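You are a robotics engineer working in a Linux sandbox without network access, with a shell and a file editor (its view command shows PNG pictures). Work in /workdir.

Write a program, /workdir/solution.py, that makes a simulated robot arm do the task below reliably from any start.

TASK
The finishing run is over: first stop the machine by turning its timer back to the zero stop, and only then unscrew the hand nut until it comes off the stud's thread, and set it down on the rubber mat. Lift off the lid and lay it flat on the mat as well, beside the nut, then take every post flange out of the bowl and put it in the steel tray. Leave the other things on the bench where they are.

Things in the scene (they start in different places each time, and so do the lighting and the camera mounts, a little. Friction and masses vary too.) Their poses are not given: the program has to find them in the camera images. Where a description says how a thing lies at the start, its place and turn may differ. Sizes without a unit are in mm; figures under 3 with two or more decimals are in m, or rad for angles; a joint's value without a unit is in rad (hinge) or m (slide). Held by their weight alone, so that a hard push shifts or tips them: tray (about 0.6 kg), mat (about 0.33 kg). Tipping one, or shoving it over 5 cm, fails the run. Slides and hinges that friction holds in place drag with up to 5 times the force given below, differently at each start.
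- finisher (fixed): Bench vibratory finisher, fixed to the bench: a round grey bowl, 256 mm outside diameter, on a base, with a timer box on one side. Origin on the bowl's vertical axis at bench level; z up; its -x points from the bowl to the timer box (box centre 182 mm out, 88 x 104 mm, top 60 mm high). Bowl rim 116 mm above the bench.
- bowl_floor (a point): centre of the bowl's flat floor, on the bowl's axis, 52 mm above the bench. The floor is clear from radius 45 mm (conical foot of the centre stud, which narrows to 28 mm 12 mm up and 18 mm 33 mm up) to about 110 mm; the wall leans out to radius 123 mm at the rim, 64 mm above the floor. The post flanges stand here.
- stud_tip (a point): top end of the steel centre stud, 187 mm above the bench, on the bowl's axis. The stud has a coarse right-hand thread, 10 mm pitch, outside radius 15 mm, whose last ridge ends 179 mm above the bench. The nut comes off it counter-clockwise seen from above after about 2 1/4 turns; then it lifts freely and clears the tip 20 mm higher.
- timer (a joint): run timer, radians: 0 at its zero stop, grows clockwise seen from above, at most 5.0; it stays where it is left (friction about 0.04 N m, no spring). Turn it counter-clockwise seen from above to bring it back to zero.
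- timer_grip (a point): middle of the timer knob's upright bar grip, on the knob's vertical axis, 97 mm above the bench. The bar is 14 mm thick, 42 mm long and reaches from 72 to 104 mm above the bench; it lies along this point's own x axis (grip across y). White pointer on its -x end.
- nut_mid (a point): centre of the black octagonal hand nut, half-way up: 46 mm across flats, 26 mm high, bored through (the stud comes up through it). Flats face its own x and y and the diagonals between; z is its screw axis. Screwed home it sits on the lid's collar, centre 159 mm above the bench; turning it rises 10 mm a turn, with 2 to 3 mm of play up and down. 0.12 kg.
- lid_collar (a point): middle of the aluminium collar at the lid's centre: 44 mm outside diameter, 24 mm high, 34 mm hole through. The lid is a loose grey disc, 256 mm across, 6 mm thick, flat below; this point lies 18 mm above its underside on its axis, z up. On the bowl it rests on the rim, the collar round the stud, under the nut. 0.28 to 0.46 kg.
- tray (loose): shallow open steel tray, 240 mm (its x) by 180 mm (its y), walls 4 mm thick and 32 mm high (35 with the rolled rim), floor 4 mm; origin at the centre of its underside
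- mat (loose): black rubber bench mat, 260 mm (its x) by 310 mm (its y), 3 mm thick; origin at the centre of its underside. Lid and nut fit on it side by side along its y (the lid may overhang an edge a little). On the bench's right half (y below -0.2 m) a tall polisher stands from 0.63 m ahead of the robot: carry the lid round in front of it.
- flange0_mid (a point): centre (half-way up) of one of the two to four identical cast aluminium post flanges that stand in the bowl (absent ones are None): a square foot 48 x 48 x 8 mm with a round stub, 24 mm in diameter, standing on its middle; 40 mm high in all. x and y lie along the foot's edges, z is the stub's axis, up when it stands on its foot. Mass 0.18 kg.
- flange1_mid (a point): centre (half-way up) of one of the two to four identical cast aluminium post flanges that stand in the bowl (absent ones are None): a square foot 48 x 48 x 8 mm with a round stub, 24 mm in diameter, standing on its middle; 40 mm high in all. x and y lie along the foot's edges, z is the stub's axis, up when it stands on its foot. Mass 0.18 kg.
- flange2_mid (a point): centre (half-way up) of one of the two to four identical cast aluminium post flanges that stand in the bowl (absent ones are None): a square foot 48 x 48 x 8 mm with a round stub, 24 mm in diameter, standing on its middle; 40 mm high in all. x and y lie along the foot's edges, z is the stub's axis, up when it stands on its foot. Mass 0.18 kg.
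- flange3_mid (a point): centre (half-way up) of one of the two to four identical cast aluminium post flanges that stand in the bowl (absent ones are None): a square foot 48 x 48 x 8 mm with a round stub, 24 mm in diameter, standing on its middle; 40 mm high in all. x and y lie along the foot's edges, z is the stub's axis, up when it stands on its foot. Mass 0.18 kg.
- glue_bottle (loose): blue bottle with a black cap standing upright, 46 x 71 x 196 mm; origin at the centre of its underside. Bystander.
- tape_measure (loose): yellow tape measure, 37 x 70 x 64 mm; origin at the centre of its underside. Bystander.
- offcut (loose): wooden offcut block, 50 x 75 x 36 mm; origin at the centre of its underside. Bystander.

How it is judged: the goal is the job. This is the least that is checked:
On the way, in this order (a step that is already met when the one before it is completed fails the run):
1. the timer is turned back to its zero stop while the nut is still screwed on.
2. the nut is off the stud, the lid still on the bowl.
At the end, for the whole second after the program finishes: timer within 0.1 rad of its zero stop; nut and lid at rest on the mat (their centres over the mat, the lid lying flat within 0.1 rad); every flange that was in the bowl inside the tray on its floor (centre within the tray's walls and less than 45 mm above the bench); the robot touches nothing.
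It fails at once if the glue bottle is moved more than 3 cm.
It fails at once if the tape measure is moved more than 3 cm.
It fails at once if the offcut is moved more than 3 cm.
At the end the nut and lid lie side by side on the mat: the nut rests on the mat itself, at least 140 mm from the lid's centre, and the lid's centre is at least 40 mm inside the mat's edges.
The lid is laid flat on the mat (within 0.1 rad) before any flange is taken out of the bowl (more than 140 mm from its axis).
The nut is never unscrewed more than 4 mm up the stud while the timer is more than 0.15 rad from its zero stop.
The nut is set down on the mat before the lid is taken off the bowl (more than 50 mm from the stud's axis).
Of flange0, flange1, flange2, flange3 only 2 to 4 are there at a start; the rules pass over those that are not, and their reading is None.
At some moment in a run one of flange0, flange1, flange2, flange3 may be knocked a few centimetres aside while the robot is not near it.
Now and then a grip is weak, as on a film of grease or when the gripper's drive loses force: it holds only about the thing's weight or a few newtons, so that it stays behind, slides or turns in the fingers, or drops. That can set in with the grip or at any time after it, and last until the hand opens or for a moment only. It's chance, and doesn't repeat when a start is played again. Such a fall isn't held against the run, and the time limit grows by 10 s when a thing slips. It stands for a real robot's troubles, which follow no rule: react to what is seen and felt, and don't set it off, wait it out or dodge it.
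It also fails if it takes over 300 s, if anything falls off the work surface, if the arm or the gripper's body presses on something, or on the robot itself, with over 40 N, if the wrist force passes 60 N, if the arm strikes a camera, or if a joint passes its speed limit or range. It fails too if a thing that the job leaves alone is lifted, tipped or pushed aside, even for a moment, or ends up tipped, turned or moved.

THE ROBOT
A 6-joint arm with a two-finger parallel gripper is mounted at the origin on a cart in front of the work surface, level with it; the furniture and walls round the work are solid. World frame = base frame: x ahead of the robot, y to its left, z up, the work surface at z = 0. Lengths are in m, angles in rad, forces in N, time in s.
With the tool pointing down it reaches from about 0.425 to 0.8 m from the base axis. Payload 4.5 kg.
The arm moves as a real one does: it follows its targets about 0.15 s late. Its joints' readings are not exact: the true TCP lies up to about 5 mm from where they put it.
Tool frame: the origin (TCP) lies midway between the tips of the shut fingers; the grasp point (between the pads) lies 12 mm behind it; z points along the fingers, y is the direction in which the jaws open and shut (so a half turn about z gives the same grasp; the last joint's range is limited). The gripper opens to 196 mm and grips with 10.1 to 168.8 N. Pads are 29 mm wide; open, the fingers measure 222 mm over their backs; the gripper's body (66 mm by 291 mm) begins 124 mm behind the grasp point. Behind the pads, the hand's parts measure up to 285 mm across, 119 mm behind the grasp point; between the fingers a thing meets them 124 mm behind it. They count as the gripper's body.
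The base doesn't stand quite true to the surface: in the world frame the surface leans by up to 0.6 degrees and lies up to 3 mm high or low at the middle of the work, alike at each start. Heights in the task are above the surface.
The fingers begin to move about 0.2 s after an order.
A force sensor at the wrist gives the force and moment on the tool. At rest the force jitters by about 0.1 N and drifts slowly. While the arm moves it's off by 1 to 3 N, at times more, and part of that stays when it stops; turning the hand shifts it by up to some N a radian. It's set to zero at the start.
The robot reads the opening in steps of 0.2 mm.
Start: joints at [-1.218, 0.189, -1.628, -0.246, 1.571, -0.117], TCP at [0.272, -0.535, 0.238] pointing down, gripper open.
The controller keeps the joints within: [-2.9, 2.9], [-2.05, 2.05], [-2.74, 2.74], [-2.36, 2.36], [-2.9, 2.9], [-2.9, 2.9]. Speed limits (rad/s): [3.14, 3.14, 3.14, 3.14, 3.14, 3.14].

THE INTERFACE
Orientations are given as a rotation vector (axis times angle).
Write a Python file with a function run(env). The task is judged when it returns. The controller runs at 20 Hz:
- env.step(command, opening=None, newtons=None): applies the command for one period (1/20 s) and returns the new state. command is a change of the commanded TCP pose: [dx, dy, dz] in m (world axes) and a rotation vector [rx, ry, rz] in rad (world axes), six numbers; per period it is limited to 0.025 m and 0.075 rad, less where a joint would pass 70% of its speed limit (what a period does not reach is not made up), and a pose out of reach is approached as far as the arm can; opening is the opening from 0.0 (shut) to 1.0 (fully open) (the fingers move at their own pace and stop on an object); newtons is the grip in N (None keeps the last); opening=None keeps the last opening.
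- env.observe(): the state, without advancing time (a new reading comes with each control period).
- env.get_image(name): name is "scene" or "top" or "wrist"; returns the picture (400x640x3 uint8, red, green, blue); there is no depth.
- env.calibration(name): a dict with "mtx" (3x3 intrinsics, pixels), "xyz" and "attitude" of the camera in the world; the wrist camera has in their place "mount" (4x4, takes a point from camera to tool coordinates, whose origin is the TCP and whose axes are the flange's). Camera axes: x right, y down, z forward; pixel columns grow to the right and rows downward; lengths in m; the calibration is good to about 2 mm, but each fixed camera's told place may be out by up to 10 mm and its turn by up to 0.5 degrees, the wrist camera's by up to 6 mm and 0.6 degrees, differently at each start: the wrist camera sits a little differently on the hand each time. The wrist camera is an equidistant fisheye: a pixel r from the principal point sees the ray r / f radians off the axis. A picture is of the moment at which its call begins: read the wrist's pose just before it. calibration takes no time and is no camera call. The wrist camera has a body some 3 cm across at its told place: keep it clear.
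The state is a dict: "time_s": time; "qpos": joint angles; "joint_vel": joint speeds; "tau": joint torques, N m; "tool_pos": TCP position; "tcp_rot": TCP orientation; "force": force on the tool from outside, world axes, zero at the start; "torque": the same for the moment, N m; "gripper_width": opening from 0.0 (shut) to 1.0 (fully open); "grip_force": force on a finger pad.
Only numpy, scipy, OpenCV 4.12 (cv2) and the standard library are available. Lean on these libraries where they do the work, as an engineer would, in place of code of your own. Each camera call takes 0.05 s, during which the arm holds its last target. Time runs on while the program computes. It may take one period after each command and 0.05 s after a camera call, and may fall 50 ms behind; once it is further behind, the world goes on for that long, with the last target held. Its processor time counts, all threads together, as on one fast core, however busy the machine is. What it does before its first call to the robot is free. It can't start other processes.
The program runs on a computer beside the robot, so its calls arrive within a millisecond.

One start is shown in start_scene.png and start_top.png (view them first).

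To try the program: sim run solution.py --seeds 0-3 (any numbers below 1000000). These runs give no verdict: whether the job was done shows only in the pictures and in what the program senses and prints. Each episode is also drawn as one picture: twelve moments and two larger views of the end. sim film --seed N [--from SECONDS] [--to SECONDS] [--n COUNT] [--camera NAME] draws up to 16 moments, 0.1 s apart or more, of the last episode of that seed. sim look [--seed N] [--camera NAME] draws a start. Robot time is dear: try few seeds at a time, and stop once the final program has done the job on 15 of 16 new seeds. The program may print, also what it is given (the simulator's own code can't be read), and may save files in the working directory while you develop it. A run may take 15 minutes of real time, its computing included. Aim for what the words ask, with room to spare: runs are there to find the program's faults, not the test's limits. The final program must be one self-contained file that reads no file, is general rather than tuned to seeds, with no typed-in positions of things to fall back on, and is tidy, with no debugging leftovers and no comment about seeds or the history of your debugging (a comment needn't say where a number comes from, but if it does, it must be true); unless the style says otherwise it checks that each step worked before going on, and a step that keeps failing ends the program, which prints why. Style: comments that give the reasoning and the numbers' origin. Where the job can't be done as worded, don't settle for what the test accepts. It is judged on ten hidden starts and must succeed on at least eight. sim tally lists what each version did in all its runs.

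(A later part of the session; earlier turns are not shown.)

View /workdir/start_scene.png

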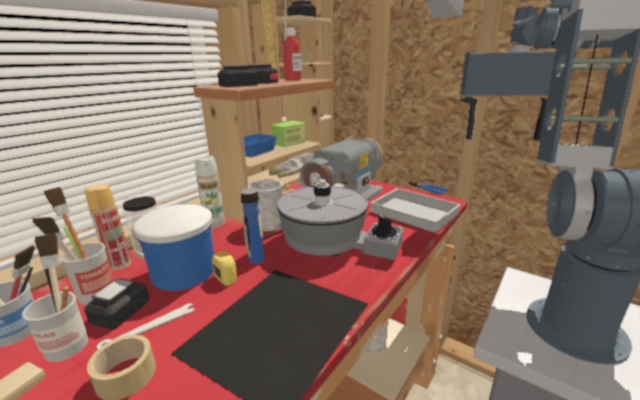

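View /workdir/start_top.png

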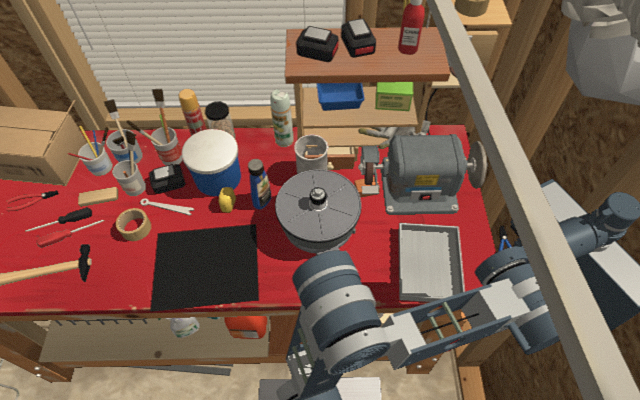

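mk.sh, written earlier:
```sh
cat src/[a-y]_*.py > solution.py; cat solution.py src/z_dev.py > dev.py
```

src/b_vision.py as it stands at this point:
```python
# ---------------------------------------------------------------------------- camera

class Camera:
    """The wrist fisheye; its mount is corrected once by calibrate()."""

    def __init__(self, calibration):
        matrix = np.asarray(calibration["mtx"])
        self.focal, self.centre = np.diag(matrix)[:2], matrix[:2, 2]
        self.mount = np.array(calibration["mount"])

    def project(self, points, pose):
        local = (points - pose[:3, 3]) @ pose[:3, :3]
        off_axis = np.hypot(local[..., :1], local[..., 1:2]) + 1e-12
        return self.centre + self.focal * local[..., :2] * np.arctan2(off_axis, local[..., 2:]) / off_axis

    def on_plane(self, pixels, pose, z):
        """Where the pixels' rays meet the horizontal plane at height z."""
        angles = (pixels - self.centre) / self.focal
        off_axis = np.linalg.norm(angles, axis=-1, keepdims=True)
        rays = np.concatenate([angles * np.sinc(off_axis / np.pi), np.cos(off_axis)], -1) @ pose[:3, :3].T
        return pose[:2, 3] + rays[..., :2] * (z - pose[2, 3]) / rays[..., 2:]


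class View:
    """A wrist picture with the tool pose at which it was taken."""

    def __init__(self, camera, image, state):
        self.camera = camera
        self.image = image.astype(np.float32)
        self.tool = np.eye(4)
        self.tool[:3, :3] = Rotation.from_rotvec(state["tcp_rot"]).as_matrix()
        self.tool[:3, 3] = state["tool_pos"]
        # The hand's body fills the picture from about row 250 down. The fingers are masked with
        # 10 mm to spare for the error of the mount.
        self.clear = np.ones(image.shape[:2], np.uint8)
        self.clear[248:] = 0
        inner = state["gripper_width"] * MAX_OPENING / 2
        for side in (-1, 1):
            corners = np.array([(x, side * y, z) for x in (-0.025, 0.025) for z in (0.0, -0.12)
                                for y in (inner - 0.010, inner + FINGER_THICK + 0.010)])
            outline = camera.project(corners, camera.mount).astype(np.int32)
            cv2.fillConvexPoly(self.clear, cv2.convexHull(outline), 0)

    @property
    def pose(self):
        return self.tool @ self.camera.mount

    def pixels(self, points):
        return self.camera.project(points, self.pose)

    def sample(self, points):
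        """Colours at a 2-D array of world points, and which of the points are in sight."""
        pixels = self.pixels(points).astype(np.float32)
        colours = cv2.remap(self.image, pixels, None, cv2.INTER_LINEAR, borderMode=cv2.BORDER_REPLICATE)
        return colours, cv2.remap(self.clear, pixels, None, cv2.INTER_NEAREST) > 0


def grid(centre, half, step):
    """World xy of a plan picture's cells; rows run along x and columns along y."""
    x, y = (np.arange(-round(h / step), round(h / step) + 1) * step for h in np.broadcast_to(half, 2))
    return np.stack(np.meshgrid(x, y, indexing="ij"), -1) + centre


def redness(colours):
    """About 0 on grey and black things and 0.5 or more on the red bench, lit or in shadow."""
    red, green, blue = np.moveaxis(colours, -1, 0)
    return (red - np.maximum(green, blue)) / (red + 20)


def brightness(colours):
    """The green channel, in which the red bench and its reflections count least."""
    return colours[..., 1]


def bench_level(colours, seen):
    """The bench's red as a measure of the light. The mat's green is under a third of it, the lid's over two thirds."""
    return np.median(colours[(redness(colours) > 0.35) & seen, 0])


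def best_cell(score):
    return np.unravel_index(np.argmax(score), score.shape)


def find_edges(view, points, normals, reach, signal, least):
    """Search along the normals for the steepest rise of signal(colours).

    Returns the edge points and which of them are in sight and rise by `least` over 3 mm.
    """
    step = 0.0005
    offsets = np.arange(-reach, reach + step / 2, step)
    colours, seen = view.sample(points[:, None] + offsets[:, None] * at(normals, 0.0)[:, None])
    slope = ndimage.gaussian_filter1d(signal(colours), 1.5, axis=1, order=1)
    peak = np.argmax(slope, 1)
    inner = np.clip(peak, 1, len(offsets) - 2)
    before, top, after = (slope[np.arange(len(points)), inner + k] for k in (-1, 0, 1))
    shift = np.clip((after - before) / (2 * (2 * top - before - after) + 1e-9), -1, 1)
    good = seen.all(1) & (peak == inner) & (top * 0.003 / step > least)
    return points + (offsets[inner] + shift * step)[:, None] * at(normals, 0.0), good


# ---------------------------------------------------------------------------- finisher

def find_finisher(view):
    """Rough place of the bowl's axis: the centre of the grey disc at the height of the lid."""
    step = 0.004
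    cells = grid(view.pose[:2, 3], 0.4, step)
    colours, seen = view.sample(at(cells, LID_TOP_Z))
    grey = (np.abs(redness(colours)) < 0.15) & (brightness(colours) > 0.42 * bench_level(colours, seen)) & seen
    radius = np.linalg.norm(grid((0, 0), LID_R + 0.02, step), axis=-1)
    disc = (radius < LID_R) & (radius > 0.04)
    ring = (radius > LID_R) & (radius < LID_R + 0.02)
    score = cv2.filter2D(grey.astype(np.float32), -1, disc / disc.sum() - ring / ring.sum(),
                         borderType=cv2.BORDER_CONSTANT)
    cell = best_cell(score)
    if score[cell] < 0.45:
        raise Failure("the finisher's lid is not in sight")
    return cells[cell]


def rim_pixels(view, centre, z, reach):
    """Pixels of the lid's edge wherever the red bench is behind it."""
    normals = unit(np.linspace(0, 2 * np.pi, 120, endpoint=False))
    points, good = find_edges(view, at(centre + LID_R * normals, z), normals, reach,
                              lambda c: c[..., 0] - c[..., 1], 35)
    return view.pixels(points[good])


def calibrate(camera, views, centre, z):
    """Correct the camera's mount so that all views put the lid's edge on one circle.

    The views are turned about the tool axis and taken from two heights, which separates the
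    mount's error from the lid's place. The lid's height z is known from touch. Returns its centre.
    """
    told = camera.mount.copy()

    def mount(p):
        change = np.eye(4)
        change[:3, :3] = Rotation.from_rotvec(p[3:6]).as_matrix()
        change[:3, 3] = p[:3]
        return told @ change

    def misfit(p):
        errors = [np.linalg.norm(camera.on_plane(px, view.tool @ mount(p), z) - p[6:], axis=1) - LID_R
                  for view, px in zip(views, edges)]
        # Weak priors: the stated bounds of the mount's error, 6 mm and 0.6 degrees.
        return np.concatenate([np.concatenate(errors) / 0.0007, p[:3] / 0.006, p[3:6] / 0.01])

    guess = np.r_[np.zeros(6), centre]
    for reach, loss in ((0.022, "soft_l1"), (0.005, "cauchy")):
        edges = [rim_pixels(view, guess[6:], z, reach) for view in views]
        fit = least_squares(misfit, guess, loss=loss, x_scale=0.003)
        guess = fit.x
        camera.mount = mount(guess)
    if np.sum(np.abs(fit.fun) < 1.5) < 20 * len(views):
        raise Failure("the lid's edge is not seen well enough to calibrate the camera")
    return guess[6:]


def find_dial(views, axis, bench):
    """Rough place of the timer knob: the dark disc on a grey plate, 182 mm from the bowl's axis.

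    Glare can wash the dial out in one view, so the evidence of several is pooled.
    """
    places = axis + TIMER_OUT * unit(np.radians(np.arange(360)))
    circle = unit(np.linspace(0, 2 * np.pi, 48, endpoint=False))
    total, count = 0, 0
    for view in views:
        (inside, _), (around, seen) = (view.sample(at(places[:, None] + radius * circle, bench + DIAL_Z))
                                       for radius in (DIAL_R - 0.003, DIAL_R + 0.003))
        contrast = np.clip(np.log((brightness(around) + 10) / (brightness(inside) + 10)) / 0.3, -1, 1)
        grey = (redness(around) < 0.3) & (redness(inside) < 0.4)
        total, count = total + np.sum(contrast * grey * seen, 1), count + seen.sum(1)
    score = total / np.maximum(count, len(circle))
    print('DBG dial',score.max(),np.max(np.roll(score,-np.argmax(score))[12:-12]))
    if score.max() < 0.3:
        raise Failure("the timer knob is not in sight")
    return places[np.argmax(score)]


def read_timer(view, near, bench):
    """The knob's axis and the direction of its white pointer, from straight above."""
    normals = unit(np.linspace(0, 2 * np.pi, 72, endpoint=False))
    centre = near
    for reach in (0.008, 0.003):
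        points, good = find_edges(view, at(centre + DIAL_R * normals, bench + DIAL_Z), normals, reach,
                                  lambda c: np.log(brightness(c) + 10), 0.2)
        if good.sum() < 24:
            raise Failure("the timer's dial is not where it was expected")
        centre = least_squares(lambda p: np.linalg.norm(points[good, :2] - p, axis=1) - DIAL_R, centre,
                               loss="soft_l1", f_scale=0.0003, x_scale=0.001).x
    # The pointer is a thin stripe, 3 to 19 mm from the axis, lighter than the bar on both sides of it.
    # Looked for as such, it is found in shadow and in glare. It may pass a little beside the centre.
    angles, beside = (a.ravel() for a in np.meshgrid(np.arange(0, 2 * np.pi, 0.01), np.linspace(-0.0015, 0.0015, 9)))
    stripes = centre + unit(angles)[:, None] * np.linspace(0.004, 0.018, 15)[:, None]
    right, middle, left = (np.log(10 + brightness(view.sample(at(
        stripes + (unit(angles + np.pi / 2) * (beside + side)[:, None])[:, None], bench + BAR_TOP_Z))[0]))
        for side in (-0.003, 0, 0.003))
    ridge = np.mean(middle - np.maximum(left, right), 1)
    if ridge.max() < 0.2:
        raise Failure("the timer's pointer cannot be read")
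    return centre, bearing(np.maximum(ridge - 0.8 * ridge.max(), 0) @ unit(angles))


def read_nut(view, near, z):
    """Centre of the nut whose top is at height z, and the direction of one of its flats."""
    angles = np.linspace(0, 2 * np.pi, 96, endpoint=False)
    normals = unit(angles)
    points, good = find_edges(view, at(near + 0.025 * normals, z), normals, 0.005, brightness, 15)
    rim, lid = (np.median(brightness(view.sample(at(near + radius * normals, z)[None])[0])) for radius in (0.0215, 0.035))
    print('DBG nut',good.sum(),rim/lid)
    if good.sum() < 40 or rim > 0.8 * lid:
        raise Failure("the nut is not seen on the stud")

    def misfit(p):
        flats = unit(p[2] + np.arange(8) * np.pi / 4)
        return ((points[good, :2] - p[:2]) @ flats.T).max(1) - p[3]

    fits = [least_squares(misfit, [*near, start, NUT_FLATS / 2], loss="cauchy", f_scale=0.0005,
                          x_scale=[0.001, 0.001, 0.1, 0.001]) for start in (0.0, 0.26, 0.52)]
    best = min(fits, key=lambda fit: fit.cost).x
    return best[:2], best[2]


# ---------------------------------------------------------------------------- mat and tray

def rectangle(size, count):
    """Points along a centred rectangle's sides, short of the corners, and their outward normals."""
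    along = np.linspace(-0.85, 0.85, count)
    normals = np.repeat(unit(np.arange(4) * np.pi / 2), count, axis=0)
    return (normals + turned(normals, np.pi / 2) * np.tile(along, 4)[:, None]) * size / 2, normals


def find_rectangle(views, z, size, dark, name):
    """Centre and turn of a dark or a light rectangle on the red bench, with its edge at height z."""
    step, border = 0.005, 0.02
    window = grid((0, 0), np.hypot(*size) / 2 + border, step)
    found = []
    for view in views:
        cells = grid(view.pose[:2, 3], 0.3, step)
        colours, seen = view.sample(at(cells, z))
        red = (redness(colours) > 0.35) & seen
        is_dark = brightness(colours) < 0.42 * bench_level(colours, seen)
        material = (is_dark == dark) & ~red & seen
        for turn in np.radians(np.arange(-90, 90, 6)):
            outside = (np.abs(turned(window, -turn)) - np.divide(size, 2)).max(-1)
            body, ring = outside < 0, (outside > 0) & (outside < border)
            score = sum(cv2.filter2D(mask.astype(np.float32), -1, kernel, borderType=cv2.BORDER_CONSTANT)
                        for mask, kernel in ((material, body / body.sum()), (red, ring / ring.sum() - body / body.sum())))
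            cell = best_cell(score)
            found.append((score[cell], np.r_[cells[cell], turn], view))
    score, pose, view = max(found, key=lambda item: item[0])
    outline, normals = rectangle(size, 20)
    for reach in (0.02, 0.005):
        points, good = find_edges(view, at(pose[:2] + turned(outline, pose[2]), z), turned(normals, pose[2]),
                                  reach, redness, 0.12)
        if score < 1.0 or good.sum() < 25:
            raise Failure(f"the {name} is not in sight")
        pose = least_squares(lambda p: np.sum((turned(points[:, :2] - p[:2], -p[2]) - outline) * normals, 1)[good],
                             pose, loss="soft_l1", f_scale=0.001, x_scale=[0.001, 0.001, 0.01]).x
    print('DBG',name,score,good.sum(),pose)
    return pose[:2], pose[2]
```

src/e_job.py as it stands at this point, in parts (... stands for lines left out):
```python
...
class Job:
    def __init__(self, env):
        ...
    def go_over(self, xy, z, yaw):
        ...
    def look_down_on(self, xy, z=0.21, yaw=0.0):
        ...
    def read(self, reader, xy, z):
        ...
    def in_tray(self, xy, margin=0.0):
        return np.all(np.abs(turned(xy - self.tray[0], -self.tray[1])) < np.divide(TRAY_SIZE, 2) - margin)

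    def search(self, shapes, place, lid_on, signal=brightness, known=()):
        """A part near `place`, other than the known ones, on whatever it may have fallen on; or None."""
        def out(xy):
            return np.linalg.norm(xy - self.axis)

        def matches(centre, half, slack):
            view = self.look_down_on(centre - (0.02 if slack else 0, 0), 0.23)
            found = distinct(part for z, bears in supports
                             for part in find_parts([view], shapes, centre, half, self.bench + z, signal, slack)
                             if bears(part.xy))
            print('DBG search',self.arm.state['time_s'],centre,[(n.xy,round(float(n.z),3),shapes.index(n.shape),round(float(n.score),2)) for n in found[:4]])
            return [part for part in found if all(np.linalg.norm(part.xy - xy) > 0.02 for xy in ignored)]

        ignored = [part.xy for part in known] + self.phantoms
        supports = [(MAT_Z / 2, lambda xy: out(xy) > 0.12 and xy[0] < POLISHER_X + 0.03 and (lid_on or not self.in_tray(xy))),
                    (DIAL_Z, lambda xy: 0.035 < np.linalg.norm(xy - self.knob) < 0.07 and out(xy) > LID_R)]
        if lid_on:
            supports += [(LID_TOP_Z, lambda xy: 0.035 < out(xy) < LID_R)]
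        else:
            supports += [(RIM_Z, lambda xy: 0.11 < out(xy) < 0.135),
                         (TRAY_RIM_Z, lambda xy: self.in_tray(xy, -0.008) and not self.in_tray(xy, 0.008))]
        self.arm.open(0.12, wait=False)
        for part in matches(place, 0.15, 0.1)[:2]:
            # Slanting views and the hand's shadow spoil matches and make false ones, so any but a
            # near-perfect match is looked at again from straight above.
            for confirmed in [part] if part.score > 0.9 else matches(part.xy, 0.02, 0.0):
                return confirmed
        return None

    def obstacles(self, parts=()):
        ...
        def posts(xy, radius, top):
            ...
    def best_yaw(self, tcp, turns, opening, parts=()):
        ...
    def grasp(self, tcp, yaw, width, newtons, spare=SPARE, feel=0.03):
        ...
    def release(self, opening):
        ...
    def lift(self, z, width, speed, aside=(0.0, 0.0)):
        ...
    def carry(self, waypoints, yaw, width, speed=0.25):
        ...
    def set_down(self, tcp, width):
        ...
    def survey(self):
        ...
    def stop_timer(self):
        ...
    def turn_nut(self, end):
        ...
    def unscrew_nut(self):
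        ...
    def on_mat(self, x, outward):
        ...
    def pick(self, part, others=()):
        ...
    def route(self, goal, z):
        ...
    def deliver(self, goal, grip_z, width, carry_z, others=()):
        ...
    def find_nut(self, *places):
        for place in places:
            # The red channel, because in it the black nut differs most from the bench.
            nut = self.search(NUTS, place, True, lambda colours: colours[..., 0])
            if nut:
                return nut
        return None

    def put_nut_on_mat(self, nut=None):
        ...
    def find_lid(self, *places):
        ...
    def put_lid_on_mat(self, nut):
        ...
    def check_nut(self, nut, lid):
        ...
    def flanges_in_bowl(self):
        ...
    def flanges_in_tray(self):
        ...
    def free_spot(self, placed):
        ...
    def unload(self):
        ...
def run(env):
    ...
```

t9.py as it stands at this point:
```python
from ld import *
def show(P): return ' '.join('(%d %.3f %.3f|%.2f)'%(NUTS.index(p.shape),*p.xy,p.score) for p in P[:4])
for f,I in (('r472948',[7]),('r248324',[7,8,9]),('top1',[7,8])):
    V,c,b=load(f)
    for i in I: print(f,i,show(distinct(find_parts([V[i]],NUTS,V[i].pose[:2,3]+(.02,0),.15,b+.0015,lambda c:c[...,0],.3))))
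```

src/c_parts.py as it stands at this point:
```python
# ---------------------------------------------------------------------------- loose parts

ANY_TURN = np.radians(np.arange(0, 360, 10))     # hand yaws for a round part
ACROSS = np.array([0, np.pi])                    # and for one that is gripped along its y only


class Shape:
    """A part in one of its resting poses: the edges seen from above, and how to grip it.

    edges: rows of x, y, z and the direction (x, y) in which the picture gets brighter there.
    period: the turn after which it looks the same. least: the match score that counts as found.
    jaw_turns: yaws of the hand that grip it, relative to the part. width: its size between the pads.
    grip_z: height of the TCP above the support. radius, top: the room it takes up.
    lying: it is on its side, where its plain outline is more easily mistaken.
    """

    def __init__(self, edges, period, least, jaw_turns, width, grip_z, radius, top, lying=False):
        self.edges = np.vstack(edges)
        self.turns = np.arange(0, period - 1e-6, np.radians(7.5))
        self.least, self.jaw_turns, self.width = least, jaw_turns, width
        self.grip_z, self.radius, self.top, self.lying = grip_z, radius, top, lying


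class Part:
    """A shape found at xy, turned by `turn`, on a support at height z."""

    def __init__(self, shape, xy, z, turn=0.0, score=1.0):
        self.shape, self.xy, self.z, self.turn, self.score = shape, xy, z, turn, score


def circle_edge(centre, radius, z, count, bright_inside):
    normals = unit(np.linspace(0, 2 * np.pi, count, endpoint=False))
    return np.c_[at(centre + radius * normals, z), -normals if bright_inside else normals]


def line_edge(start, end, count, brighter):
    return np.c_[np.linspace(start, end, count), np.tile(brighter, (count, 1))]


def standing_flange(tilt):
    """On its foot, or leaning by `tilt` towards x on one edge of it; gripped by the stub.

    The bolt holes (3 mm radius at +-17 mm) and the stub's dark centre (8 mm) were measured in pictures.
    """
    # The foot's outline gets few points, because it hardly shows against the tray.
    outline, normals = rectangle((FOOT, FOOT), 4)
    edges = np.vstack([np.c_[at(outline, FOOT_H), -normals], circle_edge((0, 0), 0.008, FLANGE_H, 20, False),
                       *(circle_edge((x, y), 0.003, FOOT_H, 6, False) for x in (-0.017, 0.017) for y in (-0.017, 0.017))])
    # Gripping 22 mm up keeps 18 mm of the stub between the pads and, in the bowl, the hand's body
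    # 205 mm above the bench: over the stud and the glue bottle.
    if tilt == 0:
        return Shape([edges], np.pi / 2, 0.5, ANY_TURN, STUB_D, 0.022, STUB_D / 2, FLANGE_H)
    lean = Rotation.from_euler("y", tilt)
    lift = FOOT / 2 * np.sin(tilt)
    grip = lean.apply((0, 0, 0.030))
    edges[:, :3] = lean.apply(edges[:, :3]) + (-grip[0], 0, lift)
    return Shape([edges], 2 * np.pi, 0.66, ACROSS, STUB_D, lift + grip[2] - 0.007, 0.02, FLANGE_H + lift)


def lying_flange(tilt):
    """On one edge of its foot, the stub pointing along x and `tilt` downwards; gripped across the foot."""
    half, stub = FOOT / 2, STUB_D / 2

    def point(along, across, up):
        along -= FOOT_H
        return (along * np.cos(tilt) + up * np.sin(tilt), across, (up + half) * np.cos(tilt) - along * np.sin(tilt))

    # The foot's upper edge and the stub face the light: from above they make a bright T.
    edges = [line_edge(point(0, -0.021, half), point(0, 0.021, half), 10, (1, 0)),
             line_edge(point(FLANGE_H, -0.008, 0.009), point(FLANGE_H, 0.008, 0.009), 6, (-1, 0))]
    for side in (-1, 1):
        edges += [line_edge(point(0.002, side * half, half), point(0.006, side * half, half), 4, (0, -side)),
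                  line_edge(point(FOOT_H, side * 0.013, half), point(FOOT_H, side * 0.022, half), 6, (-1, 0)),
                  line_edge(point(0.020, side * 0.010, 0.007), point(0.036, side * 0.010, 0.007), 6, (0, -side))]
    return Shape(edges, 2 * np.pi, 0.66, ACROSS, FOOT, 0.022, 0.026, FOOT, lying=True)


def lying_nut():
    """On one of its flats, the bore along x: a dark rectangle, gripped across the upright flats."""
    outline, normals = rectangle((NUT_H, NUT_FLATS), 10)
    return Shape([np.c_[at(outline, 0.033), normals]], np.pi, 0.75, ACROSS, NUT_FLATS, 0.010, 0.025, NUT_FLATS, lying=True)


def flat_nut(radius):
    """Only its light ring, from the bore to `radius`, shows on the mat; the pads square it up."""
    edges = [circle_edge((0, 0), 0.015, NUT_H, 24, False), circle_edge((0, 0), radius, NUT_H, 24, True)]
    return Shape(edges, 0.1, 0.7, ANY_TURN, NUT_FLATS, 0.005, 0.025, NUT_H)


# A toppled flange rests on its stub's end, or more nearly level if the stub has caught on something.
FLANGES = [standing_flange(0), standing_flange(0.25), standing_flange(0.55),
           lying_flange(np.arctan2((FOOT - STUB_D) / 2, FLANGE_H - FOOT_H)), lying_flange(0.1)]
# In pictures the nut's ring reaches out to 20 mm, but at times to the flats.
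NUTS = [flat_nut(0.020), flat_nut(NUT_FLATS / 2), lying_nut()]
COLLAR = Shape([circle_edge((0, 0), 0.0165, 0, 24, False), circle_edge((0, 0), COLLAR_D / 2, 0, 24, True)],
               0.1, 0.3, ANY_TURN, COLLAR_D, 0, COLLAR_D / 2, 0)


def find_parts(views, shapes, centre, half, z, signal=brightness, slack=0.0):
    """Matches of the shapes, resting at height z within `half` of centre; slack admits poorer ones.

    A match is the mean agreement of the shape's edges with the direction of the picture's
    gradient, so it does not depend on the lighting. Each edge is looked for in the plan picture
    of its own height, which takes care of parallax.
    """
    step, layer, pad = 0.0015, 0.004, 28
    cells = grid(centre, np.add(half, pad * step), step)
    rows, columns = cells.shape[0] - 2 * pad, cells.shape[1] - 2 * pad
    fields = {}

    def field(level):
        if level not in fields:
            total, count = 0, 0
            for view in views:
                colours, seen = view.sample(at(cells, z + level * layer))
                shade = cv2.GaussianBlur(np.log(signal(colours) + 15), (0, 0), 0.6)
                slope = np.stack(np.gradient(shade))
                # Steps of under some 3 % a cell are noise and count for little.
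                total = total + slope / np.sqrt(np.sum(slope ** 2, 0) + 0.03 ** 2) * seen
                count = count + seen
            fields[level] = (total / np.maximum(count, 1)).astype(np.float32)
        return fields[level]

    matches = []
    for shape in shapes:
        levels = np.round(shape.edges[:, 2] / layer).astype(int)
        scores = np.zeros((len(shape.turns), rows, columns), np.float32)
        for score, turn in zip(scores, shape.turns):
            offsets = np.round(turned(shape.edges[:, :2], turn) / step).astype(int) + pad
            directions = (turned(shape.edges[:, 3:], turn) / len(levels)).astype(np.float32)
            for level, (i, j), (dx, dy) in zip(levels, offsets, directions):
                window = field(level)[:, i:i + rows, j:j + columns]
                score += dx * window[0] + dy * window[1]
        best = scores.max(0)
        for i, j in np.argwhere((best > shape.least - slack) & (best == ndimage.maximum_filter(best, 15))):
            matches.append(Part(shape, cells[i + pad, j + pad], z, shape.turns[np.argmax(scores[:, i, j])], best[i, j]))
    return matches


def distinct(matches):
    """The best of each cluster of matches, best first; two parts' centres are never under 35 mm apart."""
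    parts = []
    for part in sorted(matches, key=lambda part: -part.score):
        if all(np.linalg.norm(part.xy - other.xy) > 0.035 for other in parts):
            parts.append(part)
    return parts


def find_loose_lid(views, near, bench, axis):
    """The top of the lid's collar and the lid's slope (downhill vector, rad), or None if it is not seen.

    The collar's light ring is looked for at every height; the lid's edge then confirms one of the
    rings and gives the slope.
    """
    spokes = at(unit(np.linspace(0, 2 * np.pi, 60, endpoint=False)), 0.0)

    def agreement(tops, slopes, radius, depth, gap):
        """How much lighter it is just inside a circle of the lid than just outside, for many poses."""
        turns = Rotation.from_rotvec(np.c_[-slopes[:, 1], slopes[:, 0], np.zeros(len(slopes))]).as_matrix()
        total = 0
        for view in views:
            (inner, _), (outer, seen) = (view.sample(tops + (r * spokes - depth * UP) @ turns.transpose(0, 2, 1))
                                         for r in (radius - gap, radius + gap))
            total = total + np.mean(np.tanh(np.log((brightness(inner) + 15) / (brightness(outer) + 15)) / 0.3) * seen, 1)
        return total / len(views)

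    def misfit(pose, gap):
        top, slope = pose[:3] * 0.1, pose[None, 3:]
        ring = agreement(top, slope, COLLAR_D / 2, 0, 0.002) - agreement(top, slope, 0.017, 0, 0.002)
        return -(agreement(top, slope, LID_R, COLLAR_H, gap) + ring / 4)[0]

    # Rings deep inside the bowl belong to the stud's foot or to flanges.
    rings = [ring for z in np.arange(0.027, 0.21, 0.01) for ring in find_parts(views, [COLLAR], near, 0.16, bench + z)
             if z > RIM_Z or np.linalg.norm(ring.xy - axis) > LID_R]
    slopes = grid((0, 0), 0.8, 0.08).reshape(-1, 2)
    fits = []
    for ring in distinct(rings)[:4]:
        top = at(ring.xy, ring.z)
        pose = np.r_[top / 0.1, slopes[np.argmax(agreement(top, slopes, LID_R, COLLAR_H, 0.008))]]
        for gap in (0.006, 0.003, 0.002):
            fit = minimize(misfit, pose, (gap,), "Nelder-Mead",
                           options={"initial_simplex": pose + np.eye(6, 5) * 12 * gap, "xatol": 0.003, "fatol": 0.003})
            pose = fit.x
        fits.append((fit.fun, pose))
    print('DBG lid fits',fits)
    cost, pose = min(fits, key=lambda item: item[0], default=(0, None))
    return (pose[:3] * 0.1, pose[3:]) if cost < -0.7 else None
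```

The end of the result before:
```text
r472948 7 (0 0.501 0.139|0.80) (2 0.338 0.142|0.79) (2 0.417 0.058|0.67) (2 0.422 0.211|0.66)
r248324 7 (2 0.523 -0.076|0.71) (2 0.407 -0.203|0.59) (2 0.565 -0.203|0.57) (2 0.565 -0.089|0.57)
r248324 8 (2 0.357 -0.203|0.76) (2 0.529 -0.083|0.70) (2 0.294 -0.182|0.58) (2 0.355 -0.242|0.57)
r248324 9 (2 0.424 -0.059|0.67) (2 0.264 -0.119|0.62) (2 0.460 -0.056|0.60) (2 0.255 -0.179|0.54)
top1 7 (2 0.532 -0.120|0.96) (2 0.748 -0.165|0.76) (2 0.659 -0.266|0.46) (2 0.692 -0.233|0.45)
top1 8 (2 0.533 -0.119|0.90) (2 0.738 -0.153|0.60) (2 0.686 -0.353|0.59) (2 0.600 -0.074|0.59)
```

```bash
cd /workdir; python3 - <<'E'
s=open('src/b_vision.py').read()
s=s.replace('''def bench_level(''','''def not_black(colours):
    """Low on black things only: the red bench counts as light, even in shadow."""
    return brightness(colours) + 200 * np.maximum(redness(colours) - 0.15, 0)


def bench_level(''')
open('src/b_vision.py','w').write(s)
s=open('src/e_job.py').read()
s=s.replace('''            # The red channel, because in it the black nut differs most from the bench.
            nut = self.search(NUTS, place, True, lambda colours: colours[..., 0])''','''            nut = self.search(NUTS, place, True, not_black)''')
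s=s.replace('''        supports = [(MAT_Z / 2, lambda xy: out(xy) > 0.12 and xy[0] < POLISHER_X + 0.03 and (lid_on or not self.in_tray(xy))),''','''        supports = [(MAT_Z / 2, lambda xy: out(xy) > 0.12 and in_reach(xy) and (lid_on or not self.in_tray(xy))),''')
s=s.replace('''        def matches(centre''','''        def in_reach(xy):
            return np.linalg.norm(xy) > 0.39 and xy[0] < POLISHER_X + 0.03

        def matches(centre''')
open('src/e_job.py','w').write(s)
E
cat src/[abc]_*.py > lib.py; sed -i "s/lambda c:c\[...,0\]/not_black/; s/('top1',\[7,8\])/('top1',[7,8,11]),('r721186',[10]),('r952817',[9])/" t9.py; python3 t9.py
```

```text
r472948 7 (0 0.501 0.139|0.90) (2 0.338 0.142|0.78) (2 0.417 0.058|0.66) (2 0.416 0.113|0.66)
r248324 7 (2 0.523 -0.076|0.73) (2 0.407 -0.203|0.57) (2 0.382 -0.230|0.56) (2 0.367 -0.194|0.55)
r248324 8 (2 0.357 -0.203|0.72) (2 0.529 -0.081|0.70) (2 0.355 -0.240|0.56) (2 0.286 -0.191|0.55)
r248324 9 (2 0.424 -0.059|0.64) (2 0.264 -0.119|0.62) (2 0.460 -0.055|0.55) (2 0.352 -0.203|0.54)
top1 7 (2 0.532 -0.119|0.96) (2 0.748 -0.165|0.74) (2 0.518 -0.068|0.48) (2 0.464 -0.027|0.48)
top1 8 (2 0.533 -0.119|0.88) (2 0.600 -0.074|0.59) (2 0.665 -0.344|0.58) (2 0.738 -0.153|0.55)
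top1 11 (2 0.531 -0.120|0.96) (2 0.555 0.005|0.62) (2 0.728 -0.181|0.61) (2 0.690 0.018|0.52)
r721186 10 (0 0.401 -0.225|0.98) (2 0.482 -0.087|0.59) (2 0.266 -0.187|0.56) (2 0.358 -0.231|0.54)
r952817 9 (0 0.467 0.164|0.98) (2 0.368 0.240|0.65) (2 0.368 0.122|0.60) (2 0.425 0.144|0.59)
```

```bash
cd /workdir; sed -i 's/np.pi, 0.75, ACROSS/np.pi, 0.73, ACROSS/' src/c_parts.py; sed -i 's/matches(place, 0.15, 0.1)\[:2\]/matches(place, 0.15, 0.1)[:3]/' src/e_job.py; . ./f.sh; sh mk.sh; mkinj 0 "{'nut':(1,.02,.2),'lid':(1,.0,.4)}"; sim run dev2.py --seeds 7-9 | grep -v 'stroke\|DBG dial\|DBG mat\|DBG tray\|DBG nut 9' | cut -c1-260
```

```text
seed 7: ran (66.04 s, 0.69 s of it while the program computed)
  peaks (forces smoothed over 0.04 s; joint_speed as a share of its limit): {'wrist_N': 13.79, 'joint_speed': 0.54}
  printed:
    REC r472948
    PLAN {'nut': [np.float64(0.14069613587115257)], 'lid': [np.float64(0.3394194467593956)]}
    DBG -0.004569122668036968 [0.6165 0.0265] [ 0.0783 -0.0124 -0.2451]
    DBG nut off 49.325 2.6333913179533788 0.045723358778625954 0.0005000000000000282
    INJECT nut 50.175 [0.5837 0.1275 0.1465]
    DBG lost 50.725 [0.535  0.2027 0.1419]
    DBG search 53.675 [0.535  0.2027] [(array([0.4135, 0.2132]), -0.003, 2, 0.65)]
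    DBG search 55.025 [0.4135 0.2132] []
    DBG search 56.125 [0.4118 0.2266] []
    DBG search 57.6583 [0.4416 0.0767] [(array([0.3876, 0.2057]), -0.003, 2, 0.75)]
    DBG search 59.1 [0.3876 0.2057] []
    DBG search 60.55 [0.4788 0.3377] []
    DBG nut 6 1.063538
    DBG nut 51 1.0078241
    DBG nut 49 0.9981909
    Stopped: the nut is not seen on the stud.
seed 8: ran (80.88 s, 0.88 s of it while the program computed)
  peaks (forces smoothed over 0.04 s; joint_speed as a share of its limit): {'wrist_N': 15.57, 'joint_speed': 0.46}
  printed:
    REC r248324
    PLAN {'nut': [np.float64(0.17725574027988555)], 'lid': [np.float64(0.2803390234924325)]}
    DBG -0.004507159196583926 [0.6199 0.0168] [ 0.0797 -0.0122 -0.2452]
    DBG nut off 47.6 2.297529690211006 0.045723358778625954 0.0030000000000000304
    INJECT nut 48.6 [ 0.5762 -0.1177  0.1445]
    DBG lost 49.15 [ 0.5013 -0.1811  0.1445]
    DBG search 51.9 [ 0.5013 -0.1811] [(array([ 0.5853, -0.1076]), -0.003, 2, 0.77)]
    DBG search 53.35 [ 0.5853 -0.1076] [(array([ 0.5808, -0.1106]), -0.003, 2, 0.81)]
    DBG pick 53.35 [ 0.5808 -0.1106] -0.0030071591965839264 0.80902773 1.0471975511965974 -0.004612360325704047 [-0.005  -0.0087]
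    DBG grasp failed 57.0 [0.     0.     0.1057] 0.0560111145038168 7.253605107430303
    DBG search 59.55 [ 0.5758 -0.1192] [(array([ 0.5818, -0.1117]), -0.003, 2, 0.92), (array([ 0.4948, -0.0127]), -0.003, 2, 0.82), (array([ 0.5158, -0.0472]), 0.117, 2, 0.7)]
    DBG pick 59.55 [ 0.5818 -0.1117] -0.0030071591965839264 0.92307764 1.178097245096172 -0.008 [0. 0.]
    DBG grasp failed 62.9417 [0.     0.     0.1124] 0.0560111145038168 4.361267808708362
    DBG search 65.5917 [ 0.5818 -0.1117] [(array([ 0.5818, -0.1117]), -0.003, 2, 0.89), (array([ 0.5158, -0.0412]), 0.117, 2, 0.67)]
    DBG search 66.7417 [ 0.5818 -0.1117] [(array([ 0.5818, -0.1117]), -0.003, 2, 0.85)]
    DBG pick 66.7417 [ 0.5818 -0.1117] -0.0030071591965839264 0.84963804 1.0471975511965974 -0.008 [0. 0.]
    DBG grasp failed 69.9417 [0.     0.     0.1124] 0.0560111145038168 4.374921671869743
    DBG search 72.4917 [ 0.5818 -0.1117] [(array([ 0.5818, -0.1117]), -0.003, 2, 0.89), (array([ 0.5158, -0.0412]), 0.117, 2, 0.66)]
    DBG search 73.625 [ 0.5818 -0.1117] [(array([ 0.5818, -0.1117]), -0.003, 2, 0.85)]
    DBG pick 73.625 [ 0.5818 -0.1117] -0.0030071591965839264 0.8515389 1.0471975511965974 -0.008 [0. 0.]
    DBG grasp failed 76.825 [0.     0.     0.1124] 0.0560111145038168 4.368968487106031
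    DBG search 79.375 [ 0.5818 -0.1117] [(array([ 0.5818, -0.1117]), -0.003, 2, 0.9), (array([ 0.5158, -0.0412]), 0.117, 2, 0.66)]
    Stopped: the nut could not be set down on the mat.
seed 9: ran (193.89 s, 4.44 s of it while the program computed)
  peaks (forces smoothed over 0.04 s; joint_speed as a share of its limit): {'wrist_N': 14.16, 'joint_speed': 0.5}
  printed:
    REC r235271
    PLAN {'nut': [np.float64(0.04256370187009578)], 'lid': [np.float64(0.0468517662200326)]}
    DBG -0.004204217593728826 [ 0.6079 -0.0085] [ 0.0789 -0.0165 -0.2442]
    DBG nut off 47.4833 2.276505501700154 0.045723358778625954 0.0030000000000000304
    INJECT nut 47.8333 [0.5964 0.0279 0.2069]
    DBG lost 48.3833 [0.5753 0.092  0.1496]
    DBG search 51.7833 [0.5753 0.092 ] [(array([0.5948, 0.0725]), 0.118, 0, 0.96)]
    DBG pick 51.7833 [0.5948 0.0725] 0.11779578240627117 0.9610893 0.0 0.010999999999999996 [0. 0.]
    DBG set down 62.7333 -0.00029949666849679243 0.04610438676844784
    DBG search 65.3833 [0.4408 0.2143] [(array([0.4408, 0.2143]), -0.003, 0, 0.98)]
    INJECT lid 73.475 [0.5772 0.021  0.2148]
    DBG lost 74.025 [0.487  0.1167 0.2138]
    DBG lid fits [(np.float64(-0.27711325883865356), array([ 4.3974,  2.1679,  0.1843, -0.7083,  0.498 ])), (np.float64(-0.9937583804130554), array([ 4.6261,  1.0949,  1.0216, -0.4745,  0.5098])), (np.float64(-0.192286878824234), array([ 5.4578, -0.4738,  1.13
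    DBG lid 77.625 (array([0.4626, 0.1095, 0.1022]), array([-0.4745,  0.5098])) [0.4868 0.3788]
    DBG set down 94.575 0.000588713118812742 0.04191307888040712
    DBG lid fits [(np.float64(-1.3699870109558105), array([5.15  , 3.775 , 0.2533, 0.011 , 0.0121])), (np.float64(-0.2360384464263916), array([ 4.3493,  2.1783,  0.2181, -0.7778, -0.4788])), (np.float64(-0.21799001097679138), array([ 5.6856,  5.0005,  2.0035, 
    DBG lid 98.225 (array([0.515 , 0.3775, 0.0253]), array([0.011 , 0.0121])) [0.4868 0.3788]
    DBG set down 109.775 -0.004987983189861172 0.04286564885496184
    DBG lid fits [(np.float64(-1.3500299453735352), array([4.8681, 3.7857, 0.266 , 0.0073, 0.0136])), (np.float64(-0.3118516802787781), array([ 4.3757,  2.1912,  0.1777, -0.6874, -0.2297])), (np.float64(-0.1773734837770462), array([5.7502, 5.0929, 1.9356, 0.18
    DBG lid 113.725 (array([0.4868, 0.3786, 0.0266]), array([0.0073, 0.0136])) [0.4868 0.3788]
    DBG search 115.9167 [0.4408 0.2143] [(array([0.4363, 0.2188]), -0.003, 0, 0.98)]
    DBG bowl 117.8167 [(0, 0.92), (0, 0.9), (0, 0.89), (0, 0.89)] tray [] 4
    DBG pick 117.8167 [0.6574 0.0515] 0.04779578240627117 0.9213915 0.8290313946973065 0.00899999999999998 [0. 0.]
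    DBG set down 131.1917 0.004054678884106409 0.022861679389312977
    DBG bowl 137.9583 [(0, 0.91), (0, 0.9), (0, 0.88)] tray [(0, 0.86)] 4
    DBG pick 137.9583 [0.5479 0.0455] 0.04779578240627117 0.90983504 -0.7417649320975905 0.00899999999999998 [0. 0.]
    DBG set down 150.275 0.003877231171607317 0.022861679389312977
    DBG bowl 155.6 [(0, 0.89), (0, 0.89)] tray [(0, 0.85), (0, 0.75)] 4
    DBG pick 155.6 [ 0.6589 -0.055 ] 0.04779578240627117 0.89361054 -0.436332312998581 0.00899999999999998 [0. 0.]
    DBG set down 167.975 0.003696523693141128 0.022861679389312977
    DBG bowl 174.7583 [(0, 0.89)] tray [(0, 0.85), (0, 0.76), (0, 0.73)] 4
    DBG pick 174.7583 [ 0.5539 -0.067 ] 0.04779578240627117 0.8920798 0.7853981633974483 0.00899999999999998 [0. 0.]
    DBG set down 186.8833 0.0038163467574702375 0.022861679389312977
    DBG bowl 192.2583 [] tray [(0, 0.86), (0, 0.79), (0, 0.76), (0, 0.75)] 4
    Done.
seed 7 drawn, picture: /workdir/pics/film_20_7.png
seed 8 drawn, picture: /workdir/pics/film_20_8.png
seed 9 drawn, picture: /workdir/pics/film_20_9.png
3 run
```

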